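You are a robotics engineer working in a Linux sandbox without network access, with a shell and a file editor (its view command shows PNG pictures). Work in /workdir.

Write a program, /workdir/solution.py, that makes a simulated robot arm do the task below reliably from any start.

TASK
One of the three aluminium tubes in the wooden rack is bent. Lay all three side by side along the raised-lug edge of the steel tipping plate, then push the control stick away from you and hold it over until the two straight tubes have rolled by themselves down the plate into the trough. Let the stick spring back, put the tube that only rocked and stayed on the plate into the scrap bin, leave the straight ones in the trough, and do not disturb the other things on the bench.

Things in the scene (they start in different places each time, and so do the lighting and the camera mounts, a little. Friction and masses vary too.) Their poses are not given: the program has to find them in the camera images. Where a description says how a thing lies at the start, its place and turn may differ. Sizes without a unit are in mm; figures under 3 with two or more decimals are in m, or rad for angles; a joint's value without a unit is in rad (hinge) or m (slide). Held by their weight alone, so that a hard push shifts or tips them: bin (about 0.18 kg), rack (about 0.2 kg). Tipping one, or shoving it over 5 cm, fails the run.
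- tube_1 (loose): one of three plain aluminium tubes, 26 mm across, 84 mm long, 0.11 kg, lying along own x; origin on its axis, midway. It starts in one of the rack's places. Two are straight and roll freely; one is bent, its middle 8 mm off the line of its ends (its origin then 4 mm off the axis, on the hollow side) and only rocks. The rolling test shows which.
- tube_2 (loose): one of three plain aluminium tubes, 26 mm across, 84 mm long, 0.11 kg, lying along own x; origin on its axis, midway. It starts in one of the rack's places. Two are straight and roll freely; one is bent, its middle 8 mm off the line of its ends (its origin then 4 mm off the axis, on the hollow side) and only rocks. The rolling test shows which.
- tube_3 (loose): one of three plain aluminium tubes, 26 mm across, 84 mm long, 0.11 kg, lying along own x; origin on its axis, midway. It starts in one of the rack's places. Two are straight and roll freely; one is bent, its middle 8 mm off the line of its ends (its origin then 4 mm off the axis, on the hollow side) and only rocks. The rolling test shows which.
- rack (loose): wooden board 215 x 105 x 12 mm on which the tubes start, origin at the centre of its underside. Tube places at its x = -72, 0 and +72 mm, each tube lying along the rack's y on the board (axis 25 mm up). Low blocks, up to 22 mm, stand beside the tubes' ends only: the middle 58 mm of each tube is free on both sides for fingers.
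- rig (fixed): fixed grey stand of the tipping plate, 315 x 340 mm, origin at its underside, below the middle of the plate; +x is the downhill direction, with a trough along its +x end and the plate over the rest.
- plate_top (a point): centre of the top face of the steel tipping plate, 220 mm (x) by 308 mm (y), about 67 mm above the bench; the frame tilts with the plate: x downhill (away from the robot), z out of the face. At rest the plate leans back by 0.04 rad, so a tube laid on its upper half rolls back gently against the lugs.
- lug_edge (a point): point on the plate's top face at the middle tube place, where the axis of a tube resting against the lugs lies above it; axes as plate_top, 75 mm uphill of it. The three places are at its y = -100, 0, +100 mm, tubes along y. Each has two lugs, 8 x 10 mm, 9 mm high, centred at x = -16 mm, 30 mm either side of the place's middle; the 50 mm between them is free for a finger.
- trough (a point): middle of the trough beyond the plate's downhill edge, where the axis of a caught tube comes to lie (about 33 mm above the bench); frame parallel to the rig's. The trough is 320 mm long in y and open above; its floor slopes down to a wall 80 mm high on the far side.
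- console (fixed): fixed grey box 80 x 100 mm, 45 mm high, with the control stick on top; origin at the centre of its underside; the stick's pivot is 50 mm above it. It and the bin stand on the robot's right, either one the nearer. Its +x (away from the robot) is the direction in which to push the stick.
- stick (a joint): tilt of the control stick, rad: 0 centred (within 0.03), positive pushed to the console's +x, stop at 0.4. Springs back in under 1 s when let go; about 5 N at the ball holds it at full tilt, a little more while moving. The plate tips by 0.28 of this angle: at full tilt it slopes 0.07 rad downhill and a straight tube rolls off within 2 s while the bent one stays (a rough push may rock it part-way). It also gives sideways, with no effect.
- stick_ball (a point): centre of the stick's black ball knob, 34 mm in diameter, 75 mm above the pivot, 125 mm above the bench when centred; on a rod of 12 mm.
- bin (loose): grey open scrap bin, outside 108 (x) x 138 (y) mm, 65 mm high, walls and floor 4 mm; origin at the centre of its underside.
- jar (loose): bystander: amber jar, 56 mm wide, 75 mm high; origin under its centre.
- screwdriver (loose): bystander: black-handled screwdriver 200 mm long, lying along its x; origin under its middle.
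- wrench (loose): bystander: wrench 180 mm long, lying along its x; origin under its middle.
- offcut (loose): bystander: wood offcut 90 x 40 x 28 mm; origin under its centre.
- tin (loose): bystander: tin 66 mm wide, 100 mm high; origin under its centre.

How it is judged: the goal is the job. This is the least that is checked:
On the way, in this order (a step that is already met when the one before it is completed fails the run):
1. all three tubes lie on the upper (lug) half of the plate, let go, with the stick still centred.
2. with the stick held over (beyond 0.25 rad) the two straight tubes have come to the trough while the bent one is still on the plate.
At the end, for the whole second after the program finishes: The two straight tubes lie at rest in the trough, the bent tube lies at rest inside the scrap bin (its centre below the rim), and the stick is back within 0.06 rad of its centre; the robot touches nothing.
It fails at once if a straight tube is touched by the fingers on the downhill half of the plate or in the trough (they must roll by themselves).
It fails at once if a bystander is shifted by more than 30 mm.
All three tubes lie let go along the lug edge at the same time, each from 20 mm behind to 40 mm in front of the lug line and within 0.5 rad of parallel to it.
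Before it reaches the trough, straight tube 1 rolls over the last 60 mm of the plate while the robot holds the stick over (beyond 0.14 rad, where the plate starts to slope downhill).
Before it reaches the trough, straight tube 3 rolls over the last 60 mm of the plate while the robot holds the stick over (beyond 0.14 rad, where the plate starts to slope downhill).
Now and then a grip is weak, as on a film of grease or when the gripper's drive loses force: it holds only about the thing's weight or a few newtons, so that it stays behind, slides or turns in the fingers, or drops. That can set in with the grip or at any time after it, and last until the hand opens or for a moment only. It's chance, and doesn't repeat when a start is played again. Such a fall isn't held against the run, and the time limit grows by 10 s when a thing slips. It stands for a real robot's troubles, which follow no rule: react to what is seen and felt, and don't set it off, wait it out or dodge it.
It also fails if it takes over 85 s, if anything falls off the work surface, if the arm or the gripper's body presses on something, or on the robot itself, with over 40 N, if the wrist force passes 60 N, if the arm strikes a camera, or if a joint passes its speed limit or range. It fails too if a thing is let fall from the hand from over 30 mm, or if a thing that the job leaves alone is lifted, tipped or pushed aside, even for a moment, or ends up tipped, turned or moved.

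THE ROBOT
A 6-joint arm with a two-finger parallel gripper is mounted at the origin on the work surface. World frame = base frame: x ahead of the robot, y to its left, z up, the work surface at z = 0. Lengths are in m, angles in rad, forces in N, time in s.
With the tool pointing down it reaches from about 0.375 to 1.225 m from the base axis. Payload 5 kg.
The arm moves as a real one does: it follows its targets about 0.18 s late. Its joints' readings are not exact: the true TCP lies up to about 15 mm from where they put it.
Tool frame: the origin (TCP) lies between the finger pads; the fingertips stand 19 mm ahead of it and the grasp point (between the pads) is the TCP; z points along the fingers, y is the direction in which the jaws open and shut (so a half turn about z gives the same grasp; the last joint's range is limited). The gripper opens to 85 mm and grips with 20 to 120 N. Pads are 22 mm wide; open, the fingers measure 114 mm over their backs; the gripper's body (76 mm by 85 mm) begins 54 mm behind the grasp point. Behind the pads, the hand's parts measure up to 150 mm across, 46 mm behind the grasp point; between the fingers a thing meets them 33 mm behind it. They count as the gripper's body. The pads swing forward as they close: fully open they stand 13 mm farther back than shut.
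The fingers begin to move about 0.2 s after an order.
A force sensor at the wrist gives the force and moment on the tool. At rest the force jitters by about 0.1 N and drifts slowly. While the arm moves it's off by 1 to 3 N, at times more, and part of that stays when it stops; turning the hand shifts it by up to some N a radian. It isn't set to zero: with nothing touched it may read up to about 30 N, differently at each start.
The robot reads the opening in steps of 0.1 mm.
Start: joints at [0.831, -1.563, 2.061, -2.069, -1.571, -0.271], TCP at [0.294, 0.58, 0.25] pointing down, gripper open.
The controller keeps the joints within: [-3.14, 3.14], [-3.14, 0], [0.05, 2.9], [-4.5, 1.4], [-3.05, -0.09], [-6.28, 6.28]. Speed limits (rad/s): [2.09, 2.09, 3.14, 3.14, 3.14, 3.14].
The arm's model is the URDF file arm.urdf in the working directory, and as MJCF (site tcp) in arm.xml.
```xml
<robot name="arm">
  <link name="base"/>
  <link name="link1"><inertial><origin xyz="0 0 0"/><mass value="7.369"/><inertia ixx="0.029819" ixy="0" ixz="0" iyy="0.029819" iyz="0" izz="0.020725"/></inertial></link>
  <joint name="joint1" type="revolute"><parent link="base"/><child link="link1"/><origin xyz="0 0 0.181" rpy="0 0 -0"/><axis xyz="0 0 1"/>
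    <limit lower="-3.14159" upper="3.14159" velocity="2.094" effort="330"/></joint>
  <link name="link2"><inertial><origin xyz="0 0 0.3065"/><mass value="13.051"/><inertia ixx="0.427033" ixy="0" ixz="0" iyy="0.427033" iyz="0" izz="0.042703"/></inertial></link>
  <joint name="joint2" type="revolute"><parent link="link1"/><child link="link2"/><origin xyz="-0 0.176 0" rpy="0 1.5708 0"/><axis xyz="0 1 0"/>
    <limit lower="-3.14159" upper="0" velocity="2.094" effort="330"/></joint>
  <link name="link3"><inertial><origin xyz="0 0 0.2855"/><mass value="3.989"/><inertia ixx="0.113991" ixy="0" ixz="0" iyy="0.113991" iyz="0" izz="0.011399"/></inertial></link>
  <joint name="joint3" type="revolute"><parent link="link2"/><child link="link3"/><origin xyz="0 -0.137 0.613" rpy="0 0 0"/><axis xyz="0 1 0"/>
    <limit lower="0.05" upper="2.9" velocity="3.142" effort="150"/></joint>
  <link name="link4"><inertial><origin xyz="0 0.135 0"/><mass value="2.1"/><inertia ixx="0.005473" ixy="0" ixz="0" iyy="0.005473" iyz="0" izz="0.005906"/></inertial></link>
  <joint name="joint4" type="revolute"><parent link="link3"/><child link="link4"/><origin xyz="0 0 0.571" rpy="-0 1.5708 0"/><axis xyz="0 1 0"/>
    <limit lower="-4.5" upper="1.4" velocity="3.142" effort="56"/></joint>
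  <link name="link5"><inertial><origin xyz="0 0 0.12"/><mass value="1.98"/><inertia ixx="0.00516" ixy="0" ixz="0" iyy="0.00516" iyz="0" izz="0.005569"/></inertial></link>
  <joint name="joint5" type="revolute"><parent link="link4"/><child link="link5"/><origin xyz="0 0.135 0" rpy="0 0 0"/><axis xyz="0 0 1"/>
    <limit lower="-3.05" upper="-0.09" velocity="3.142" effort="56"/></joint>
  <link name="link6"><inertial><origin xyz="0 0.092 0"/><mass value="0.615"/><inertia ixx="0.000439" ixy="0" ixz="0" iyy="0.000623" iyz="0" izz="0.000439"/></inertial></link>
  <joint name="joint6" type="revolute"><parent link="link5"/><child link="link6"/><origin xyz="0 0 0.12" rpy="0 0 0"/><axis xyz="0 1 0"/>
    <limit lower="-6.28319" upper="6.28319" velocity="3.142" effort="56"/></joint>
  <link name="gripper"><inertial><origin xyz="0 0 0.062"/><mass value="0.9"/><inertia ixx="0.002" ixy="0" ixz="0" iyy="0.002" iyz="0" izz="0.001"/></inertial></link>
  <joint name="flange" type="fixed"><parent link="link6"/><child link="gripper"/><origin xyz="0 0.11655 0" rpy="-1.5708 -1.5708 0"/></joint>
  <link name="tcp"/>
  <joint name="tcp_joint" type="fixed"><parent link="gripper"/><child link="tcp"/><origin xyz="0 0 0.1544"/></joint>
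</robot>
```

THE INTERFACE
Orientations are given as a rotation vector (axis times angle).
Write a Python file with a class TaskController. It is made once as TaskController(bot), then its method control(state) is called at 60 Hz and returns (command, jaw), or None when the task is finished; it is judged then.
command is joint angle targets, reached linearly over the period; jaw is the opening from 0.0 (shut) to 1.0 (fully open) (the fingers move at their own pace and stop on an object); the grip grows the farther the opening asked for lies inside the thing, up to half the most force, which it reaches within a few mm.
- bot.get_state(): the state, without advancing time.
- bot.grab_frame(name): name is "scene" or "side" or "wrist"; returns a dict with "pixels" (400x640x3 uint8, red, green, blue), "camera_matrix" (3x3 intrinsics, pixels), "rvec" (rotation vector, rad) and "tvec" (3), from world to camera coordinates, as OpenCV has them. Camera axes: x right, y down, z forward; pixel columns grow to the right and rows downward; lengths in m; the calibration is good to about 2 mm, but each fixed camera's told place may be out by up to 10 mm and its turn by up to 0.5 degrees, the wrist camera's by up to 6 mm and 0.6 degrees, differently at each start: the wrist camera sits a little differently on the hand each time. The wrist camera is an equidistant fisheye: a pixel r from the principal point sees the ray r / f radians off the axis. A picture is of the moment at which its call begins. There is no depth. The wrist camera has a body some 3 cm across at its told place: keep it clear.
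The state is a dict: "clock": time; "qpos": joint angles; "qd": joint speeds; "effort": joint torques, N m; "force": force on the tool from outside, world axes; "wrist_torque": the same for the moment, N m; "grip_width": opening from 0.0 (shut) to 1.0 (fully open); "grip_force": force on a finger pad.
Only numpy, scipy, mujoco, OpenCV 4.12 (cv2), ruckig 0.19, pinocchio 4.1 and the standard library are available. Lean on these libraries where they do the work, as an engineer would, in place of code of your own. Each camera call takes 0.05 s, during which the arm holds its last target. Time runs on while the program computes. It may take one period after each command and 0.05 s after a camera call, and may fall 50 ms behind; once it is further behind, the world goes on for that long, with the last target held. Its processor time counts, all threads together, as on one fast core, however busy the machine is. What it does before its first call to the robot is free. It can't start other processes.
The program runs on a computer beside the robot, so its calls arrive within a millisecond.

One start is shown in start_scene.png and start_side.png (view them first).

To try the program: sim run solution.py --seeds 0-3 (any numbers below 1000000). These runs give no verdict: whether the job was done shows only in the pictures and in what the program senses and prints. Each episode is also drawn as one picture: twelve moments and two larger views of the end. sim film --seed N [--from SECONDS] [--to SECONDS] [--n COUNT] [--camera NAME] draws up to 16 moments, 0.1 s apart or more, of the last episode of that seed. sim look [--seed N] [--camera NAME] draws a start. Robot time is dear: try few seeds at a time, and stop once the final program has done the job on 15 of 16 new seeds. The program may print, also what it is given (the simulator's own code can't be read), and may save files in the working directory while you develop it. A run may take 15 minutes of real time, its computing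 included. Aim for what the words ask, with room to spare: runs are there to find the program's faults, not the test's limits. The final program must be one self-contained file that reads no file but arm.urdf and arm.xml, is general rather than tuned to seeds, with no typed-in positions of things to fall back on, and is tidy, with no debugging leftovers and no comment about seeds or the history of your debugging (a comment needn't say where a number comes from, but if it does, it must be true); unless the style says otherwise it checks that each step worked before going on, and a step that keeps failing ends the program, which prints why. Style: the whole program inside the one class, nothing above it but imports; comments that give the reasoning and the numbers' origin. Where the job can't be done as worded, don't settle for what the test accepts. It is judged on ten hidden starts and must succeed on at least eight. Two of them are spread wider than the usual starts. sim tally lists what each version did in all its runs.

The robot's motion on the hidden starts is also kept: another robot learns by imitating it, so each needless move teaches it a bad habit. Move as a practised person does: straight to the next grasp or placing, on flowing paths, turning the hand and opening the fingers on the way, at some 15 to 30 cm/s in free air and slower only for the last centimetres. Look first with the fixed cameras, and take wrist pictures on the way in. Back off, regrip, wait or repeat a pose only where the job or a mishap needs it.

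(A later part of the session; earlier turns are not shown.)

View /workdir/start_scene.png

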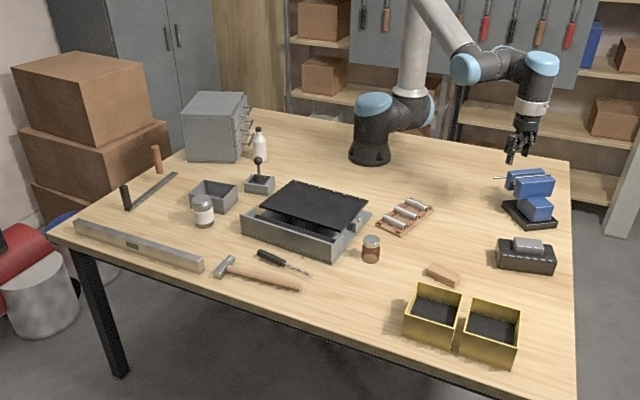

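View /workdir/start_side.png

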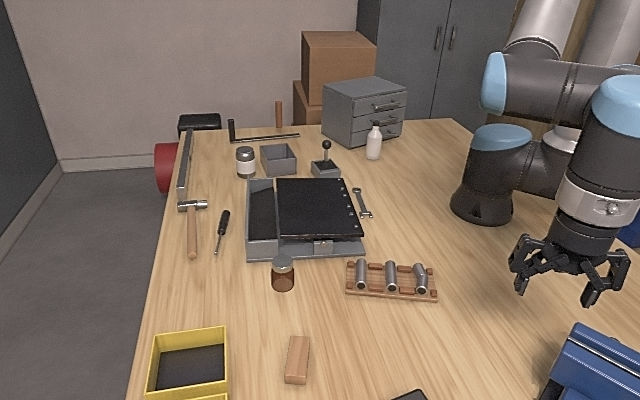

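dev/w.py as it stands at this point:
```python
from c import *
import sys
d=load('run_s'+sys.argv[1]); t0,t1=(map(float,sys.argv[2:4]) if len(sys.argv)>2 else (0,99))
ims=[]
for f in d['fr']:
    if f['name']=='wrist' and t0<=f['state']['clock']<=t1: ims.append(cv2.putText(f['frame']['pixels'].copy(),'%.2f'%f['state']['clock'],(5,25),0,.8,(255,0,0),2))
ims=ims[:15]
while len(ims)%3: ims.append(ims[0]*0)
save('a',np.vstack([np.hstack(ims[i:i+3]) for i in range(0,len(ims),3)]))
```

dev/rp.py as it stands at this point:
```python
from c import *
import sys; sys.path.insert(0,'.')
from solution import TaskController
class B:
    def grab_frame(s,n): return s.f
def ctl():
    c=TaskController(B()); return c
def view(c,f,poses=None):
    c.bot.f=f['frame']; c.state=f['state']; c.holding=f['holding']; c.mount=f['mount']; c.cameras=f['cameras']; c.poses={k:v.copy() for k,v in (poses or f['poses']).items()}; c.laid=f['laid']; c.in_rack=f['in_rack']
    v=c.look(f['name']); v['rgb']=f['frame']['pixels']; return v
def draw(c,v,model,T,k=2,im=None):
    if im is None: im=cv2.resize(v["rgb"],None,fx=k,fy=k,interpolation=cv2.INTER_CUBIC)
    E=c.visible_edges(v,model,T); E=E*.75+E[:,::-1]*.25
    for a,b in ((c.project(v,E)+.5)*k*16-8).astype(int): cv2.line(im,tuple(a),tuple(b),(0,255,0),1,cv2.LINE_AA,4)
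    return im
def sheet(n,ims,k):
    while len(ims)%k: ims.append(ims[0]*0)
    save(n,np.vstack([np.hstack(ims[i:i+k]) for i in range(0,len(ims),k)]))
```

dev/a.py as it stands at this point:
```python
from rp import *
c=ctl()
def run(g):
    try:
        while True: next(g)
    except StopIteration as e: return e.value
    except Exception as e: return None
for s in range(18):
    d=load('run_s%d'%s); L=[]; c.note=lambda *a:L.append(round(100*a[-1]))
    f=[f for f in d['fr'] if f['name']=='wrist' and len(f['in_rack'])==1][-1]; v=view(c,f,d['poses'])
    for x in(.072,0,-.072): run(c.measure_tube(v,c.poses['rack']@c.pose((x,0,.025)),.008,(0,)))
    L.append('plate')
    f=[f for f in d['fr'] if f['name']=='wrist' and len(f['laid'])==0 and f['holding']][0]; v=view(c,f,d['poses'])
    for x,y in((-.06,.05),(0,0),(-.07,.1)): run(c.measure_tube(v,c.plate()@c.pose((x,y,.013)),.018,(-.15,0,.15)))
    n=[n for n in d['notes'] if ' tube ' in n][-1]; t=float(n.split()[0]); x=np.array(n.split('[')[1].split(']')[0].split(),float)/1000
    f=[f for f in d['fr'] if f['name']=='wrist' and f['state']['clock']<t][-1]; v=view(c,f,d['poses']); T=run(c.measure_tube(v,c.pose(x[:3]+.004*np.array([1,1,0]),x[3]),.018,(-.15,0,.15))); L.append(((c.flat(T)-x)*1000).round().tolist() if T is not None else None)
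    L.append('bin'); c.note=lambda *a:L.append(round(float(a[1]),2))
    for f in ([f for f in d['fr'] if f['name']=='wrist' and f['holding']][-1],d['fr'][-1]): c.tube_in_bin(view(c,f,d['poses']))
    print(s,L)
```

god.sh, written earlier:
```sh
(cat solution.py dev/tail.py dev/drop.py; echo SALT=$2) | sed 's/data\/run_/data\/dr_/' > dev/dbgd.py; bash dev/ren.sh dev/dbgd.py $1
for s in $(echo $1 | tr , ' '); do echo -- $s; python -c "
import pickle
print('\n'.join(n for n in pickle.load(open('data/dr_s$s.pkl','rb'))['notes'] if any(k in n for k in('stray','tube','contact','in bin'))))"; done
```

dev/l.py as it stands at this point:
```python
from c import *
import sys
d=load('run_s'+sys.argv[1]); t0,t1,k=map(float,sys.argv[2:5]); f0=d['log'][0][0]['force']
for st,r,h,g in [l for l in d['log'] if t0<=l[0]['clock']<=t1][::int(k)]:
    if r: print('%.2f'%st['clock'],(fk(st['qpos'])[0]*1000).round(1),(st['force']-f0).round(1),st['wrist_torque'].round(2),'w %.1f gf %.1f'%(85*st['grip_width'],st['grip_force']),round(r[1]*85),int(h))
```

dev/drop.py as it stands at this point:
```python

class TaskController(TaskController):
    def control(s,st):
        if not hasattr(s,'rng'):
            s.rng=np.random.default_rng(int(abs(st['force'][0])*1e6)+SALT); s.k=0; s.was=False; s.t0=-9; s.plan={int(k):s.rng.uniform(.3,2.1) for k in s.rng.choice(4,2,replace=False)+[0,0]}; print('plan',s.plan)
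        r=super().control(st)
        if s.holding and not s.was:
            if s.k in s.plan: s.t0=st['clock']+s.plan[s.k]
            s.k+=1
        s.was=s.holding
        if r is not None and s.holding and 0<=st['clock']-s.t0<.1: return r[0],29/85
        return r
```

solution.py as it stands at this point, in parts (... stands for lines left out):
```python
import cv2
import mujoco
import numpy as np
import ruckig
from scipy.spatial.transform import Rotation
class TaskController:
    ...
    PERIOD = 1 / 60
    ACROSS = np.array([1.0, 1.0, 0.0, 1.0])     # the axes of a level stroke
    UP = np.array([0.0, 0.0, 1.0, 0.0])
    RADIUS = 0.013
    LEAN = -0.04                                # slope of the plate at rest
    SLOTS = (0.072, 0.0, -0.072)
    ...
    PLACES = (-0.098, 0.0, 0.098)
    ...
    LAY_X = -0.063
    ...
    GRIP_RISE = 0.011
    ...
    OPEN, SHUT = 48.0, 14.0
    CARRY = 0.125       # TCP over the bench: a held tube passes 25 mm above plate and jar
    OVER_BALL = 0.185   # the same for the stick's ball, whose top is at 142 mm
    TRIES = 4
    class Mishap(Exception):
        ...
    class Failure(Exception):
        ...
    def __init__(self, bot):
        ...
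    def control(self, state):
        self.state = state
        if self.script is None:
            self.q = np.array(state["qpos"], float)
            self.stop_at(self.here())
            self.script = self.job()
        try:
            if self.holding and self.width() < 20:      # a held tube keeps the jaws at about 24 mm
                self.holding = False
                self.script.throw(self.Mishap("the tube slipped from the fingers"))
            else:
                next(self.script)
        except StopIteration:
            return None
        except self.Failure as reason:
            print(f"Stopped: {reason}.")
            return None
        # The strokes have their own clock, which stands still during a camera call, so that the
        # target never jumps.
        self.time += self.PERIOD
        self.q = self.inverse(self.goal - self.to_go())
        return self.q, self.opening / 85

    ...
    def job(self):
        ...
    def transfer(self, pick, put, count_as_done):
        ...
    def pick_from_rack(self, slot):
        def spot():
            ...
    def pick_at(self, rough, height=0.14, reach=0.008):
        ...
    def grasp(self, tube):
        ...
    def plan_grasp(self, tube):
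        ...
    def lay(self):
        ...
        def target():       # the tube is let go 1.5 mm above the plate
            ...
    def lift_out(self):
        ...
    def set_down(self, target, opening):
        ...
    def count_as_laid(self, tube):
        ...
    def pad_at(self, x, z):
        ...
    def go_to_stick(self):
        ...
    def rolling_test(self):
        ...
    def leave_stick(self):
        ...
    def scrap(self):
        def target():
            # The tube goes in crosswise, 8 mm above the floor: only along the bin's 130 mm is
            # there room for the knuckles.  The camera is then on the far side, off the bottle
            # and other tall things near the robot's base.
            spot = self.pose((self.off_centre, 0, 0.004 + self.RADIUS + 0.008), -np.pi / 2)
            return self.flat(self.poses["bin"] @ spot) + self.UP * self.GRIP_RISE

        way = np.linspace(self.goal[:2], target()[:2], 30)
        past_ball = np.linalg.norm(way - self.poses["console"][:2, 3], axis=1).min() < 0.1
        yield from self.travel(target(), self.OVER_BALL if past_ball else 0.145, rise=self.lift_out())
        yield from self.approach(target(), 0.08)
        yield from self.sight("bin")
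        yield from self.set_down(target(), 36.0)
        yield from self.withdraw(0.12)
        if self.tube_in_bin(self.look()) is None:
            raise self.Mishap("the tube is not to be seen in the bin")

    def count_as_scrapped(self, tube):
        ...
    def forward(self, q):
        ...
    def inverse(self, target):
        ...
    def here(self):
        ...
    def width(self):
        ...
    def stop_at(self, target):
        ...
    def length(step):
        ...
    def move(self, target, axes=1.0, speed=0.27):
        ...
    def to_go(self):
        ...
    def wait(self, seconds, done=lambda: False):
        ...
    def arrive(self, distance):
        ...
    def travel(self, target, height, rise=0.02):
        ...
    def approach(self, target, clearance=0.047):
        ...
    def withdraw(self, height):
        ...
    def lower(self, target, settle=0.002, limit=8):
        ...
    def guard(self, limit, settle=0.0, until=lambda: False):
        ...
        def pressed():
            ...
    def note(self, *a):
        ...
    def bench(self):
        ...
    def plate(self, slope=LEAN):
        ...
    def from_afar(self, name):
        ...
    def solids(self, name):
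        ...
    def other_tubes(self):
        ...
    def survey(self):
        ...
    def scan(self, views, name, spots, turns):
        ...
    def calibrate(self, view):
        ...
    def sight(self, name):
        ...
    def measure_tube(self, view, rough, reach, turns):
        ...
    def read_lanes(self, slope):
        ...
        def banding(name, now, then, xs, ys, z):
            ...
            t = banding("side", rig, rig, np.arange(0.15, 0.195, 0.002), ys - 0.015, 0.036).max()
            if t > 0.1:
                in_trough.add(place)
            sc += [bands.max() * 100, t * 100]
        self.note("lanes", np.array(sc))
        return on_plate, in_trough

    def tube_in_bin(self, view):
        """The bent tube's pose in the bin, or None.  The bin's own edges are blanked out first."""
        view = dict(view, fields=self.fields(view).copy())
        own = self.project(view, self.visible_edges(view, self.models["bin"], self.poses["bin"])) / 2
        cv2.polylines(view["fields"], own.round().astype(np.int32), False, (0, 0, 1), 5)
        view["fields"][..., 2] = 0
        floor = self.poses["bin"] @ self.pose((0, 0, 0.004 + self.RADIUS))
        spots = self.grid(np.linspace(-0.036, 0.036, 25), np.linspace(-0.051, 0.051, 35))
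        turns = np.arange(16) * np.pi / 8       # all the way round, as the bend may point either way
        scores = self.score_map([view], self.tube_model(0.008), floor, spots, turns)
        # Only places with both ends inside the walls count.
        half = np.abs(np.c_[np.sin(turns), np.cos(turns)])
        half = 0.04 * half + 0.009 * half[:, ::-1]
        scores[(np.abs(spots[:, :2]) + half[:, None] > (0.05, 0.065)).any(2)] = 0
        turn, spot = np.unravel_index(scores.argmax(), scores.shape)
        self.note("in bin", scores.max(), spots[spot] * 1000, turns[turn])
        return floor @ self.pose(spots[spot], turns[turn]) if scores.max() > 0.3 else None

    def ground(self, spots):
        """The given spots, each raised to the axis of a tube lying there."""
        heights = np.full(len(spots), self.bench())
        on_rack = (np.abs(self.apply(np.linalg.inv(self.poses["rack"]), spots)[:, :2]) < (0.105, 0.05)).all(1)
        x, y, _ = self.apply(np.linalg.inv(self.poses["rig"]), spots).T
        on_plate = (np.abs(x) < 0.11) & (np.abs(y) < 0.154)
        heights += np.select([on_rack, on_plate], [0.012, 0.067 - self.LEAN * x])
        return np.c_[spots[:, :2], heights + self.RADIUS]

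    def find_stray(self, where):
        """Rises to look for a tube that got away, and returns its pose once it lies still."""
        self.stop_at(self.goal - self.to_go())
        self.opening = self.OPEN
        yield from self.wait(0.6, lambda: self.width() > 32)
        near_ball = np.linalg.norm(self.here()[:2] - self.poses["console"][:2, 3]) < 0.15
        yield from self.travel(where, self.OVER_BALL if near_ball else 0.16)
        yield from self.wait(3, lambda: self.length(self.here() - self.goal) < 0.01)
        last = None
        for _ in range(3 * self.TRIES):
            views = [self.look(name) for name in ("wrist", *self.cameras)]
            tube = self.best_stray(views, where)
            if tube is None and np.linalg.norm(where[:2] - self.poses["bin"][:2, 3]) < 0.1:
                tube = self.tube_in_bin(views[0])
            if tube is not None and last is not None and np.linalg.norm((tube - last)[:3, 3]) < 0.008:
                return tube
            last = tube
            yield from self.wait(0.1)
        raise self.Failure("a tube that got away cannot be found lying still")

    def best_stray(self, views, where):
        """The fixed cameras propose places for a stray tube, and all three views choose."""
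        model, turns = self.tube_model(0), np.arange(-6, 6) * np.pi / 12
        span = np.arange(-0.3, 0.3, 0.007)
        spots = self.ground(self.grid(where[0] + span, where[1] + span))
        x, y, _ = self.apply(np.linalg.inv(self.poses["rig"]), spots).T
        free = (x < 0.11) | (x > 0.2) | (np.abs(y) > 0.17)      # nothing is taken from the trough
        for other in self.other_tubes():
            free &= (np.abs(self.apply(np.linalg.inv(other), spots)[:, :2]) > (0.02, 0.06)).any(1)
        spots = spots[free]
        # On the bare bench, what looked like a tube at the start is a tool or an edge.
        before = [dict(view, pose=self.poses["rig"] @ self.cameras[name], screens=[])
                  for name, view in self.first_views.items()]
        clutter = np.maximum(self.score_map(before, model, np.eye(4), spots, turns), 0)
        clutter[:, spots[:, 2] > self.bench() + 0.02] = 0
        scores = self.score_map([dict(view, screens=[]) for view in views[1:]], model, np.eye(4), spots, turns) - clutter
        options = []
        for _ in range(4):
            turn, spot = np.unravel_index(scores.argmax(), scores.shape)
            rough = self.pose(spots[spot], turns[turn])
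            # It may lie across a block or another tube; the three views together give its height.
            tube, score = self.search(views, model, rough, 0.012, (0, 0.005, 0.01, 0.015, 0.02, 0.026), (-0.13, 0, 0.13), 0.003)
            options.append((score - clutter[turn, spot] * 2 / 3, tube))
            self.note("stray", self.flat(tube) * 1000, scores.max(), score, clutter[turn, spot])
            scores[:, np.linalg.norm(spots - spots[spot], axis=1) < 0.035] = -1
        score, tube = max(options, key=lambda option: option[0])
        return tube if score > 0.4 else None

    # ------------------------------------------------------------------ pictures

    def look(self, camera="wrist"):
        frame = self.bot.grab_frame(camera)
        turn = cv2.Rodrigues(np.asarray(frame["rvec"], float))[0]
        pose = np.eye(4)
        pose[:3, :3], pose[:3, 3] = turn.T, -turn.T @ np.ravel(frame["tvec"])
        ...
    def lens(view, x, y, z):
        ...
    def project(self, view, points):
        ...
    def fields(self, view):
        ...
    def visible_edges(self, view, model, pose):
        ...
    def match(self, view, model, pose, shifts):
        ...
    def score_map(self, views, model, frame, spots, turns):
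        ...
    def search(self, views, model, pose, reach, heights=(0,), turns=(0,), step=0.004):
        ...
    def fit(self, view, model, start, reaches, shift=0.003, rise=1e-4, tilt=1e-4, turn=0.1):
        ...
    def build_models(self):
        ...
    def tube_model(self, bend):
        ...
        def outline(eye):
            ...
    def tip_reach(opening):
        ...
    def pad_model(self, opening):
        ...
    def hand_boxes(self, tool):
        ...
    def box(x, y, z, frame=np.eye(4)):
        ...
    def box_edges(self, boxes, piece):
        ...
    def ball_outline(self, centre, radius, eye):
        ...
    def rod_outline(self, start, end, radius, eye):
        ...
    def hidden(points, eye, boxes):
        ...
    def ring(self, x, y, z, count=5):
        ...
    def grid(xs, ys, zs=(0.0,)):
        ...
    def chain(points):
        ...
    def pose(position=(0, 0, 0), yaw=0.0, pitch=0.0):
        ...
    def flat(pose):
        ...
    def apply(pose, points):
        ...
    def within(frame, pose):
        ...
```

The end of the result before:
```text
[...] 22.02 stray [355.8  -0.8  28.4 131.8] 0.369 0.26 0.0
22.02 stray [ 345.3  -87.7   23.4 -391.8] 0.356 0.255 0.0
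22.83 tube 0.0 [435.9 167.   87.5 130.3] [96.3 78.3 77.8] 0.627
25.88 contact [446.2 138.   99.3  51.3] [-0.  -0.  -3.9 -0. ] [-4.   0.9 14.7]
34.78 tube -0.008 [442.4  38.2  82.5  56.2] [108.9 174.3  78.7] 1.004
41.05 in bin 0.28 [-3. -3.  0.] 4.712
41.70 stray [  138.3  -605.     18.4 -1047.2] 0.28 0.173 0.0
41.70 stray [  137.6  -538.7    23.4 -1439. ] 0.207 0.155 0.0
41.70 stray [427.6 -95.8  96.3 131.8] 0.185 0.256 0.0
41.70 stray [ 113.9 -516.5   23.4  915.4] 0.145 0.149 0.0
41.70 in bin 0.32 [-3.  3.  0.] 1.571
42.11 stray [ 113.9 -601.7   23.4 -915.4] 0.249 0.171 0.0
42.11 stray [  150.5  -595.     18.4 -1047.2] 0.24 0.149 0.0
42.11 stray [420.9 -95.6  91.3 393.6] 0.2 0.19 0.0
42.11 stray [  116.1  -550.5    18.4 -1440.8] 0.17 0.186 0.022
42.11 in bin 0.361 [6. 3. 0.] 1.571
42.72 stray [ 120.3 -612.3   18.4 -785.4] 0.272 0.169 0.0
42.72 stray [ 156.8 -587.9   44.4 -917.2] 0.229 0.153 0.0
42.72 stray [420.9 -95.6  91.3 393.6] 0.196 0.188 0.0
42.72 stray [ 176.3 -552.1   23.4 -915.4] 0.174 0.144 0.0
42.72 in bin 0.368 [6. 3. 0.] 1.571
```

```bash
cd /workdir; sed -i "s/load('run_s'+sys.argv\[1\])/load(sys.argv[1] if '_' in sys.argv[1] else 'run_s'+sys.argv[1])/" dev/l.py dev/w.py; python dev/l.py dr_s11 22.6 24.1 2; python dev/w.py dr_s11 16 25; sim film --seed 11 --from 23.0 --to 24 --n 9 --camera wrist
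```

```text
22.61 [451.2  53.   99.3] [-0.3 -0.1 -0. ] [-0.13 -0.05  0.09] w 48.0 gf 0.0 48 0
22.64 [451.2  53.   98.6] [ 0.2 -0.3 -0.3] [-0.14 -0.06  0.09] w 48.0 gf 0.0 48 0
22.68 [451.2  53.   98. ] [-0.1 -0.3 -0.2] [-0.14 -0.05  0.09] w 48.0 gf 0.0 14 0
22.71 [451.2  53.   97.6] [-0.2 -0.4 -0.1] [-0.14 -0.05  0.09] w 48.0 gf 0.0 14 0
22.74 [451.2  53.1  97.3] [-0.3 -0.2 -0.2] [-0.13 -0.06  0.09] w 48.0 gf 0.0 14 0
22.77 [451.2  53.   97.1] [ 0.2 -0.3 -0. ] [-0.13 -0.06  0.09] w 48.0 gf 0.0 14 0
22.81 [451.2  53.   96.9] [0.3 0.1 0.4] [-0.13 -0.06  0.08] w 48.0 gf 0.0 14 0
22.84 [451.2  53.   96.8] [ 0.2 -0.  -0.1] [-0.13 -0.06  0.08] w 48.0 gf 0.0 14 0
22.88 [451.2  53.   96.8] [ 0.3 -0.1  0. ] [-0.13 -0.07  0.09] w 46.6 gf 0.0 14 0
22.91 [451.2  53.   96.7] [0.1 0.1 0.5] [-0.14 -0.07  0.09] w 42.2 gf 0.0 14 0
22.94 [451.2  53.   96.7] [0.1 0.1 0.2] [-0.13 -0.07  0.1 ] w 37.2 gf 0.0 14 0
22.98 [451.2  53.   96.6] [0.2 0.  0.2] [-0.13 -0.05  0.1 ] w 32.4 gf 0.0 14 0
23.01 [451.2  53.   96.6] [ 0.1 -0.1  0.3] [-0.14 -0.07  0.09] w 27.4 gf 0.0 14 0
23.04 [451.3  53.   96.6] [-0.1  0.3  2.1] [-0.1   0.02  0.1 ] w 23.2 gf 62.5 14 1
23.07 [451.3  53.   96.6] [ 0.3 -0.3  1.2] [-0.14 -0.07  0.09] w 23.2 gf 61.1 14 1
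23.11 [451.3  53.   96.6] [0.2 0.2 0.7] [-0.15 -0.1   0.09] w 23.2 gf 61.1 14 1
23.14 [451.3  53.   96.7] [ 0.3 -0.3  0.7] [-0.14 -0.1   0.09] w 23.2 gf 61.1 14 1
23.18 [451.3  53.   96.7] [ 0.1  0.1 -0.1] [-0.14 -0.08  0.08] w 23.2 gf 61.1 14 1
23.21 [451.2  53.   96.8] [-0.1 -0.1 -1. ] [-0.13 -0.06  0.09] w 23.2 gf 61.1 14 1
23.24 [451.1  53.   97.2] [ 0.  -0.2 -1.3] [-0.13 -0.07  0.09] w 23.2 gf 61.1 14 1
23.27 [451.1  53.   97.8] [ 0.2 -0.5 -1.3] [-0.14 -0.06  0.09] w 23.2 gf 61.1 14 1
23.31 [451.   53.1  98.9] [ 0.2  0.2 -1.2] [-0.13 -0.06  0.09] w 23.2 gf 61.1 14 1
23.34 [451.   53.1 100.5] [ 0.3  0.6 -1.1] [-0.14 -0.06  0.09] w 23.2 gf 61.1 14 1
23.38 [451.   53.1 102.8] [ 0.5  0.2 -1.5] [-0.14 -0.05  0.09] w 23.2 gf 61.1 14 1
23.41 [451.   53.1 105.5] [-0.1  0.2 -1.9] [-0.14 -0.06  0.1 ] w 23.2 gf 61.1 14 1
23.44 [451.1  53.  108.8] [ 0.3  0.5 -1.1] [-0.14 -0.06  0.09] w 23.2 gf 61.1 14 1
23.48 [451.2  53.  112.4] [ 0.2  0.2 -1.1] [-0.13 -0.05  0.09] w 23.2 gf 61.1 14 1
23.51 [451.3  52.9 116.2] [-0.5  1.2 -1.6] [-0.12 -0.04  0.09] w 23.2 gf 61.1 14 1
23.54 [451.6  52.7 119.9] [ 0.8  1.3 -1. ] [-0.11 -0.03  0.09] w 23.2 gf 61.1 14 1
23.57 [452.1  52.4 123.1] [ 0.1  0.  -0. ] [-0.1  -0.02  0.09] w 23.2 gf 61.1 14 1
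23.61 [452.7  51.9 125.6] [-0.4  0.9  0.6] [-0.11 -0.03  0.09] w 23.2 gf 61.1 14 1
23.64 [453.6  51.2 127.2] [-0.7  0.3  0.8] [-0.11 -0.03  0.09] w 23.2 gf 61.1 14 1
23.68 [454.6  50.4 127.7] [-0.4  0.3  1. ] [-0.11 -0.05  0.1 ] w 23.2 gf 61.1 14 1
23.71 [455.7  49.5 127. ] [-0.5  0.5  1.4] [-0.12 -0.04  0.09] w 26.8 gf 0.0 14 1
23.74 [456.9  48.5 125.3] [0.7 0.9 1. ] [-0.15 -0.07  0.1 ] w 28.8 gf 0.0 14 1
23.77 [457.9  47.6 122.7] [-0.   0.1  0.6] [-0.16 -0.09  0.08] w 28.9 gf 0.0 14 1
23.81 [458.9  46.8 119.5] [0.2 0.8 0.5] [-0.16 -0.1   0.1 ] w 25.5 gf 0.0 14 1
23.84 [459.6  46.1 115.7] [-0.2  0.3  0.6] [-0.16 -0.1   0.1 ] w 20.6 gf 0.0 14 1
23.88 [460.1  45.6 111.9] [-6.5  1.8 16.5] [0.35 1.58 0.08] w 15.8 gf 9.4 48 0
picture: /workdir/pics/part_1_11.png
```

```bash
cd /workdir; python - <<'E'
s=open('solution.py').read()
def rep(a,b,n=1):
    global s
    assert s.count(a)>=1,a
    s=s.replace(a,b)
def between(a,b,new):
    global s
    i=s.index(a); j=s.index(b,i); s=s[:i]+new+s[j:]
between('    def tube_in_bin','    def ground','''    def tube_in_bin(self, view):
        """The bin's floor is plain grey, while a tube has steep shading between glint and flank."""
        xs, ys = np.arange(-0.042, 0.043, 0.002), np.arange(-0.056, 0.057, 0.002)
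        points = self.apply(self.poses["bin"], self.grid(xs, ys, (0.004 + self.RADIUS,)))
        pixels = self.project(view, points).astype(np.float32).reshape(len(xs), len(ys), 2)
        floor = cv2.remap(view["image"], pixels, None, cv2.INTER_LINEAR, borderMode=cv2.BORDER_REPLICATE)[..., 0]
        hidden = self.hidden(points, view["pose"][:3, 3], view["screens"] + self.solids("bin"))
        clear = cv2.dilate(hidden.reshape(floor.shape).astype(np.uint8), np.ones((7, 7))) == 0
        glint = floor - cv2.morphologyEx(floor, cv2.MORPH_OPEN, np.ones((15, 15)))      # bright and under 30 mm wide
        self.note("in bin", np.sort(glint * clear, axis=None)[-60], clear.mean())
        return np.count_nonzero(glint[clear] > 0.3) > 60

''')
rep("if self.tube_in_bin(self.look()) is None:","if not self.tube_in_bin(self.look()):")
rep("self.width() < 20:      # a held tube keeps the jaws at about 24 mm","self.width() < 21:      # a held tube keeps the jaws at 23 to 26 mm")
between('''        self.stop_at(self.goal - self.to_go())''','        near_ball =','''        stop = self.goal - self.to_go()
        stop[2] = max(stop[2], self.here()[2])      # the fingers must not follow a fallen tube down
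        self.stop_at(stop)
        self.opening = self.OPEN
        if self.width() > 21:                       # they may still be round it
            yield from self.wait(0.6, lambda: self.width() > 32)
''')
between('''            tube = self.best_stray(views, where)''','            if tube is not None and last''','''            over_bin = np.linalg.norm(self.here()[:2] - self.poses["bin"][:2, 3]) < 0.05
            if self.tested and over_bin and self.tube_in_bin(views[0]):
                return self.poses["bin"] @ self.pose((0, 0, 0.004 + self.RADIUS))
            tube = self.best_stray(views, where)
''')
between('    def best_stray','    # ------------------------------------------------------------------ pictures','''    def vacant(self, spots):
        """Which spots are neither in the trough, from which nothing is taken, nor another tube's."""
        x, y, _ = self.apply(np.linalg.inv(self.poses["rig"]), spots).T
        free = (x < 0.11) | (x > 0.2) | (np.abs(y) > 0.17)
        for other in self.other_tubes():
            free &= (np.abs(self.apply(np.linalg.inv(other), spots)) > (0.018, 0.05, 0.015)).any(1)
        return free

    def best_stray(self, views, where):
        """The two fixed views propose places for a stray tube, and all three views choose."""
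        model, turns = self.tube_model(0), np.arange(-6, 6) * np.pi / 12
        span = np.arange(-0.3, 0.3, 0.007)
        spots = self.ground(self.grid(where[0] + span, where[1] + span))
        spots = spots[self.vacant(spots)]
        # On the bare bench, what looked like a tube at the start is a tool or an edge.
        before = [dict(view, pose=self.poses["rig"] @ self.cameras[name], screens=[])
                  for name, view in self.first_views.items()]
        clutter = np.maximum(self.score_map(before, model, np.eye(4), spots, turns), 0)
        clutter[:, spots[:, 2] > self.bench() + 0.02] = 0
        scores = self.score_map(views[1:], model, np.eye(4), spots, turns) - clutter
        for view in views:
            view["screens"] = view["screens"] + self.solids("rig")
        best, tube = 0.4, None
        for _ in range(5):
            turn, spot = np.unravel_index(scores.argmax(), scores.shape)
            scores[:, np.linalg.norm(spots - spots[spot], axis=1) < 0.03] = -1
            # It may lie across a block or on another tube.  That needs clear evidence, for a grip
            # that is too low still holds and one that is too high does not.
            for height in (0, 0.01, 0.022):
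                found, score = self.search(views, model, self.pose(spots[spot], turns[turn]), 0.012,
                                           (height,), (-0.13, 0, 0.13), 0.003)
                score -= clutter[turn, spot] + 7 * height
                if score > 0.3: self.note("stray", self.flat(found) * 1000, height, score, clutter[turn, spot])
                if score > best and self.vacant(found[None, :3, 3])[0]:
                    best, tube = score, found
        return tube

''')
open('solution.py','w').write(s)
E
cat > dev/a.py <<'E'
from rp import *
c=ctl()
for s in range(18):
    d=load('run_s%d'%s); L=[]; c.note=lambda *a:L.append((round(float(a[1]),2),round(float(a[2]),2)))
    for f in ([f for f in d['fr'] if f['name']=='wrist' and f['holding']][-1],d['fr'][-1]): c.tube_in_bin(view(c,f,d['poses']))
    print(s,L)
E
OMP_NUM_THREADS=1 python dev/a.py
```

```text
0 [(0.04, 0.49), (1.09, 0.78)]
1 [(0.05, 0.68), (0.87, 0.77)]
2 [(0.05, 0.88), (1.12, 0.76)]
3 [(0.04, 0.81), (1.01, 0.77)]
4 [(0.09, 0.9), (0.87, 0.75)]
5 [(0.05, 0.6), (1.07, 0.83)]
6 [(0.06, 0.79), (0.93, 0.76)]
7 [(0.09, 0.55), (0.62, 0.77)]
8 [(0.08, 0.75), (0.84, 0.77)]
9 [(0.04, 0.49), (0.78, 0.76)]
10 [(0.07, 0.58), (0.92, 0.77)]
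11 [(0.12, 0.57), (0.95, 0.63)]
12 [(0.06, 0.89), (0.75, 0.75)]
13 [(0.04, 0.87), (0.86, 0.76)]
14 [(0.07, 0.88), (0.45, 0.76)]
15 [(0.04, 0.35), (0.52, 0.76)]
16 [(0.07, 0.74), (0.75, 0.77)]
17 [(0.05, 0.65), (1.08, 0.85)]
```

```bash
cd /workdir; sed -i 's/glint\[clear\] > 0.3) > 60/glint[clear] > 0.25) > 60/; s/\[:2, 3\]) < 0.05$/[:2, 3]) < 0.09/' solution.py
python - <<'E'
s=open('/workdir/dev/drop.py').read()
s=s.replace("{int(k):s.rng.uniform(.3,2.1) for k in s.rng.choice(4,2,replace=False)+[0,0]}","{int(s.rng.integers(3)):round(s.rng.uniform(.65,1.15),2),4:round(s.rng.uniform(.6,2.2),2)}")
open('/workdir/dev/drop.py','w').write(s)
E
bash dev/god.sh 0,1,2,3,5,8 1 | grep -v drawn
```

```text
seed 0: ran (39.98 s, 1.12 s of it while the program computed)
  peaks (forces smoothed over 0.04 s; joint_speed as a share of its limit): {'wrist_N': 14.06, 'joint_speed': 0.32}
  printed:
    plan {2: 0.76, 4: 2.15}
    18.8 s: the tube slipped from the fingers.
    37.6 s: the tube slipped from the fingers.
    Done: the straight tubes rolled into the trough and the bent one is in the bin.
seed 1: stopped at 40.78 s: the arm or the gripper's body pressed on something with over 40 N (gripper body on bin_c4) (40.78 s, 1.94 s of it while the program computed)
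  peaks (forces smoothed over 0.04 s; joint_speed as a share of its limit): {'wrist_N': 43.92, 'joint_speed': 0.41}
  printed:
    plan {2: 0.79, 4: 1.06}
    18.3 s: the tube slipped from the fingers.
    36.8 s: the tube slipped from the fingers.
    40.7 s: the fingers met something on the way down.
seed 2: ran (46.93 s, 6.53 s of it while the program computed)
  peaks (forces smoothed over 0.04 s; joint_speed as a share of its limit): {'wrist_N': 9.14, 'joint_speed': 0.35}
  printed:
    plan {2: 1.09, 4: 0.68}
    18.6 s: the tube slipped from the fingers.
    21.7 s: the fingers met something on the way down.
    37.8 s: the tube slipped from the fingers.
    Stopped: a tube that got away cannot be found lying still.
seed 3: ran (44.8 s, 3.42 s of it while the program computed)
  peaks (forces smoothed over 0.04 s; joint_speed as a share of its limit): {'wrist_N': 9.49, 'joint_speed': 0.37}
  printed:
    plan {2: 1.09, 4: 1.11}
    10.9 s: the tube slipped from the fingers.
    16.4 s: the tube slipped from the fingers.
    35.6 s: the tube slipped from the fingers.
    Done: the straight tubes rolled into the trough and the bent one is in the bin.
seed 5: ran (47.74 s, 2.62 s of it while the program computed)
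  peaks (forces smoothed over 0.04 s; joint_speed as a share of its limit): {'wrist_N': 13.39, 'joint_speed': 0.3}
  printed:
    plan {1: 1.12, 4: 0.83}
    13.1 s: the tube slipped from the fingers.
    38.5 s: the tube slipped from the fingers.
    Done: the straight tubes rolled into the trough and the bent one is in the bin.
seed 8: ran (45.38 s, 5.07 s of it while the program computed)
  peaks (forces smoothed over 0.04 s; joint_speed as a share of its limit): {'wrist_N': 9.34, 'joint_speed': 0.4}
  printed:
    plan {2: 1.07, 4: 1.3}
    18.9 s: the tube slipped from the fingers.
    37.1 s: the tube slipped from the fingers.
    Stopped: a tube that got away cannot be found lying still.
6 run
-- 0
2.22 tube 0.0 [480.9 319.   30.4 -70.7] [174.1 133.2 130.3] 1.149
9.52 tube -0.008 [404.5 320.7  30.4 -67. ] [155.4 175.5 112.7] 1.203
16.10 tube 0.0 [336.8 333.   30.6 -64.3] [191.1 150.9 156.3] 1.323
19.73 stray [410.1 218.   18.4  -0. ] 0 0.773 0.073
19.73 stray [410.1 224.   28.4  -0. ] 0.01 0.836 0.073
19.73 stray [ 413.1  227.    40.4 -130. ] 0.022 0.481 0.073
19.73 stray [  469.1   356.     30.4 -1570.8] 0 0.336 0.0
19.73 stray [ 437.1  -26.    83.2 -130. ] 0 0.428 0.0
19.73 stray [ 440.1  -17.    93.2 -130. ] 0.01 0.346 0.0
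19.73 stray [  422.1   359.     30.4 -1700.8] 0 0.33 0.0
20.33 stray [410.1 218.   18.4  -0. ] 0 0.791 0.073
20.33 stray [410.1 224.   28.4  -0. ] 0.01 0.854 0.073
20.33 stray [410.1 227.   40.4  -0. ] 0.022 0.457 0.073
20.33 stray [  469.1   358.     30.4 -1700.8] 0 0.321 0.0
20.33 stray [  422.1   359.     30.4 -1700.8] 0 0.334 0.0
21.37 tube 0.0 [408.6 226.9  28.4  26.7] [149.  118.7 135.4] 1.121
24.73 contact [446.1  73.1 103.5 -96. ] [ 0.1 -0.1 -8.2 -0.1] [-5.9  0.5 20.8]
33.67 tube -0.008 [432.3 -24.1  82.7 -74.8] [119.7 185.2  88.5] 1.028
38.48 in bin 1.107 0.907
-- 1
2.13 tube -0.008 [508.9 373.5  30.3 429.9] [139.4 191.5  96.9] 1.309
9.28 tube 0.0 [445.  347.8  30.2 433.8] [186.6 146.2 150.4] 1.257
15.63 tube 0.0 [381.9 312.3  30.5 433.4] [177.1 137.6 133.1] 1.156
19.28 stray [504.2 249.9  18.1 131.8] 0 0.83 0.0
19.28 stray [506.3 253.5  28.1 131.8] 0.01 0.67 0.0
19.28 stray [663.8 419.1  18.1  -0. ] 0 0.363 0.0
19.28 stray [666.8 422.1  28.1  -0. ] 0.01 0.337 0.0
19.87 stray [511.8 253.1  18.1 130. ] 0 0.767 0.0
19.87 stray [511.8 256.1  28.1 130. ] 0.01 0.759 0.0
19.87 stray [663.8 419.1  18.1  -0. ] 0 0.352 0.0
19.87 stray [666.8 422.1  28.1  -0. ] 0.01 0.331 0.0
20.40 stray [508.8 253.1  18.1 130. ] 0 0.766 0.0
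20.40 stray [511.8 256.1  28.1 130. ] 0.01 0.755 0.0
20.40 stray [663.8 419.1  18.1  -0. ] 0 0.348 0.0
20.40 stray [666.8 422.1  28.1  -0. ] 0.01 0.329 0.0
21.57 tube 0.0 [510.  252.9  18.1 237.9] [162.1 141.5 130.7] 1.077
33.85 tube -0.008 [487.  -79.   82.5  83.3] [ 87.  158.1  73.7] 0.887
37.73 stray [  533.5  -221.7    18.1 -1309. ] 0 0.497 0.0
38.25 stray [  532.8  -218.8    18.1 -1439. ] 0 0.495 0.0
38.25 stray [  537.   -211.5    28.1 -1439. ] 0.01 0.303 0.0
39.64 tube 0.008 [  534.3  -223.8    18.1 -1529.4] [141.  108.2 165.4] 1.191
40.74 contact [  534.4  -223.8    40.3 -1529.3] [ -0.    0.  -11.2  -0.1] [-5.5  8.1 24.5]
-- 2
2.68 tube -0.008 [551.5 283.3  31.2 -17.9] [143.6 172.8 101.7] 1.237
9.47 tube 0.0 [482.4 285.5  30.1 -13.7] [179.8 144.9 153.9] 1.261
15.63 tube 0.0 [410.1 286.5  30.1 -22.8] [184.3 143.9 147.7] 1.334
19.35 stray [ 474.5  116.7   82.  -130. ] 0 0.795 0.0
19.35 stray [ 477.5  122.7   92.  -130. ] 0.01 0.55 0.0
19.83 stray [ 474.5  116.7   82.  -130. ] 0 0.791 0.0
19.83 stray [ 477.5  122.7   92.  -130. ] 0.01 0.581 0.0
20.62 tube -0.008 [460.2 114.9  82.   97.1] [106.6 110.1  99.4] 0.726
21.67 contact [460.8 114.8 105.4  96.1] [ -0.6   0.  -12.4   1. ] [ 1.7  0.  10. ]
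22.37 stray [ 475.8  115.8   82.  -131.8] 0 0.824 0.0
22.37 stray [ 478.1  124.5   92.  -131.8] 0.01 0.573 0.0
22.37 stray [  549.8   317.8    30.1 -1700.8] 0 0.303 0.0
22.91 stray [ 475.8  115.8   82.  -131.8] 0 0.815 0.0
22.91 stray [ 477.3  121.6   92.  -131.8] 0.01 0.607 0.0
24.01 tube 0.0 [ 476.1  117.6   82.  -143.2] [131.3  82.9 112.3] 0.691
35.27 tube -0.008 [ 465.1 -100.6   82.4 -101.7] [122.2 155.8  67.3] 0.857
38.76 stray [  416.7  -208.9    18.1 -1570.8] 0 0.649 0.0
38.76 stray [  422.7  -202.9    28.1 -1570.8] 0.01 0.385 0.0
42.05 stray [  400.7  -211.9    18.1 -1570.8] 0 0.305 0.0
42.63 stray [  416.7  -211.9    18.1 -1570.8] 0 0.621 0.0
42.63 stray [  419.7  -199.9    28.1 -1440.8] 0.01 0.397 0.0
-- 3
2.24 tube -0.008 [460.6 331.1  30.   72.5] [156.1 203.9  89.1] 1.373
8.99 tube 0.0 [391.9 324.4  29.9  79.7] [213.5 159.3 175.8] 1.471
11.71 stray [388.9 324.3  29.9 130. ] 0 1.12 0.0
11.71 stray [391.9 327.3  39.9 130. ] 0.01 0.89 0.0
11.71 stray [397.9 330.3  51.9 130. ] 0.022 0.352 0.0
11.71 stray [ 315.8  316.9   29.9 -131.8] 0 0.842 0.0
11.71 stray [ 316.6  319.8   39.9 -131.8] 0.01 0.625 0.0
11.71 stray [385.9 341.3  29.9  -0. ] 0 0.576 0.0
11.71 stray [391.9 341.3  39.9  -0. ] 0.01 0.593 0.0
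11.71 stray [397.9 341.3  51.9  -0. ] 0.022 0.365 0.0
11.71 stray [392.7 295.7  29.9 261.8] 0 0.44 0.0
11.71 stray [398.4 297.2  39.9 261.8] 0.01 0.368 0.0
12.32 stray [388.9 324.3  29.9 130. ] 0 1.13 0.0
12.32 stray [391.9 327.3  39.9 130. ] 0.01 0.907 0.0
12.32 stray [397.9 330.3  51.9 130. ] 0.022 0.373 0.0
12.32 stray [313.8 307.7  29.9 393.6] 0 0.597 0.0
12.32 stray [313.8 307.7  39.9 523.6] 0.01 0.303 0.0
12.32 stray [385.9 341.3  29.9  -0. ] 0 0.596 0.0
12.32 stray [391.9 341.3  39.9  -0. ] 0.01 0.598 0.0
12.32 stray [397.9 341.3  51.9  -0. ] 0.022 0.375 0.0
13.33 tube 0.0 [390.6 324.6  29.9  84.2] [213.1 174.3 161.6] 1.469
17.35 stray [449.8 133.6  82.  130. ] 0 0.655 0.0
17.35 stray [452.8 136.6  92.   -0. ] 0.01 0.69 0.0
17.35 stray [425.5 118.7  81.1 131.8] 0 0.462 0.0
17.35 stray [455.8 -58.4  82.7  -0. ] 0 0.455 0.0
17.35 stray [464.8 -55.4  92.7  -0. ] 0.01 0.333 0.0
17.91 stray [439.8 133.6  81.7  -0. ] 0 0.976 0.0
17.91 stray [442.8 139.6  91.7  -0. ] 0.01 0.599 0.0
17.91 stray [315.4 304.7  29.9 131.8] 0 0.886 0.0
17.91 stray [315.4 304.7  39.9 391.8] 0.01 0.395 0.0
17.91 stray [455.8 -58.4  82.7  -0. ] 0 0.446 0.0
17.91 stray [464.8 -52.4  92.7  -0. ] 0.01 0.341 0.0
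18.44 stray [439.8 133.6  81.7  -0. ] 0 0.982 0.0
18.44 stray [442.8 139.6  91.7  -0. ] 0.01 0.597 0.0
18.44 stray [457.5 -58.2  82.7 131.8] 0 0.341 0.0
18.44 stray [465.4 -52.9  92.7 131.8] 0.01 0.308 0.0
18.44 stray [315.4 304.7  29.9 131.8] 0 0.885 0.0
18.44 stray [315.4 304.7  39.9 391.8] 0.01 0.388 0.0
20.54 tube 0.0 [320.2 317.3  30.1  75.2] [188.4 144.1 155.6] 1.285
32.69 tube -0.008 [451.3 -62.2  82.2  28.1] [121.1 164.3  77.1] 0.951
36.62 stray [  553.7  -218.8    17.9 -1047.2] 0 0.792 0.049
36.62 stray [  556.3  -217.3    27.9 -1177.2] 0.01 0.554 0.049
36.62 stray [  538.7  -225.3    17.9 -1047.2] 0 0.399 0.105
37.15 stray [  555.2  -221.4    17.9 -1047.2] 0 0.802 0.049
37.15 stray [  556.3  -217.3    27.9 -1177.2] 0.01 0.535 0.049
37.15 stray [  538.7  -225.3    17.9 -1047.2] 0 0.398 0.105
38.28 tube -0.008 [  551.2  -214.4    17.9 -1111.2] [164.  206.3 134.3] 1.363
43.45 in bin 0.976 0.768
-- 5
2.67 tube 0.0 [ 583.7  355.1   32.1 -199.7] [203.4 150.2 146.8] 1.382
10.12 tube -0.008 [ 509.9  374.1   31.1 -197.4] [171.9 205.  123.3] 1.382
14.09 stray [464.8 259.7  18.9 393.6] 0 0.884 0.0
14.09 stray [467.4 261.2  28.9 393.6] 0.01 0.698 0.0
14.09 stray [433.3 381.3  30.9 130. ] 0 0.357 0.0
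14.99 stray [467.  260.9  18.9 523.6] 0 0.884 0.0
14.99 stray [467.  260.9  28.9 393.6] 0.01 0.826 0.0
14.99 stray [469.6 262.4  40.9 393.6] 0.022 0.335 0.0
14.99 stray [457.5 281.1  18.9 653.6] 0 0.5 0.0
14.99 stray [460.5 275.9  28.9 653.6] 0.01 0.445 0.0
14.99 stray [433.3 381.3  30.9 130. ] 0 0.354 0.0
16.73 tube 0.008 [470.  262.5  18.9 419.6] [129.1 107.3 161.5] 1.115
23.28 tube 0.0 [ 443.   388.1   31.2 -195.8] [195.3 163.5 159.3] 1.357
36.58 tube 0.008 [447.4  -0.5  83.3 -54.1] [137.7  80.3 192.1] 1.052
39.02 stray [ 4.435e+02  4.000e-01  8.280e+01 -0.000e+00] 0 0.55 0.0
39.02 stray [446.5   3.4  92.8  -0. ] 0.01 0.541 0.0
39.02 stray [ 343.5  -60.6   18.9 -130. ] 0 0.327 0.047
39.02 stray [421.5 -22.6  82.6 130. ] 0 0.312 0.0
39.62 stray [ 4.435e+02  4.000e-01  8.280e+01 -0.000e+00] 0 0.582 0.0
39.62 stray [446.5   3.4  92.8  -0. ] 0.01 0.544 0.0
39.62 stray [ 349.5  -38.6   18.9 -130. ] 0 0.342 0.001
39.62 stray [421.5 -22.6  82.6 130. ] 0 0.351 0.0
40.58 tube 0.008 [ 4.471e+02 -1.000e-01  8.280e+01 -4.050e+01] [128.9  84.8 175.6] 0.966
46.39 in bin 1.062 0.829
-- 8
2.52 tube -0.008 [ 495.7  240.4   30.1 -402.6] [126.9 177.3  93.4] 1.251
9.43 tube 0.0 [ 430.4  265.6   27.6 -405.2] [185.4 143.4 155.5] 1.286
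15.96 tube 0.0 [ 364.8  297.1   27.8 -407.8] [190.  139.  154.5] 1.379
19.89 stray [ 395.4  188.5   15.5 -261.8] 0 0.667 0.0
19.89 stray [ 398.3  187.8   25.5 -131.8] 0.01 0.739 0.0
19.89 stray [ 401.2  187.    37.5 -261.8] 0.022 0.313 0.0
19.89 stray [ 467.6 -145.8   80.8  131.8] 0 0.365 0.0
20.38 stray [ 395.4  188.5   15.5 -261.8] 0 0.654 0.0
20.38 stray [ 398.3  187.8   25.5 -131.8] 0.01 0.747 0.0
20.38 stray [ 401.2  187.    37.5 -261.8] 0.022 0.34 0.0
20.38 stray [ 464.7 -146.6   80.8  131.8] 0 0.371 0.0
20.38 stray [422.4 -69.8  78.7 261.8] 0 0.377 0.0
21.73 tube 0.008 [406.1 194.4  25.5 -57.9] [142.  121.4 145.3] 1.08
25.22 contact [442.   41.6  98.3  54.5] [-0.1 -0.  -5.8  0.1] [-1.6  1.1  9.5]
33.97 tube -0.008 [ 447.8 -154.4   79.8   60.3] [137.1 153.8  98.9] 0.882
38.00 in bin 0.178 1.0
38.54 in bin 0.18 1.0
38.98 in bin 0.171 1.0
38.98 stray [ 794.1 -104.5   15.5 -393.6] 0 0.393 0.018
39.52 in bin 0.174 1.0
39.98 in bin 0.168 1.0
40.54 in bin 0.172 1.0
41.06 in bin 0.175 1.0
41.06 stray [ 794.1 -104.5   15.5 -393.6] 0 0.395 0.018
41.55 in bin 0.176 1.0
41.55 stray [ 792.6 -107.1   15.5 -393.6] 0 0.388 0.018
42.04 in bin 0.17 1.0
42.48 in bin 0.172 1.0
43.01 in bin 0.177 1.0
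43.01 stray [ 794.1 -104.5   15.5 -393.6] 0 0.383 0.018
43.50 in bin 0.175 1.0
43.50 stray [ 794.1 -104.5   15.5 -393.6] 0 0.397 0.018
```

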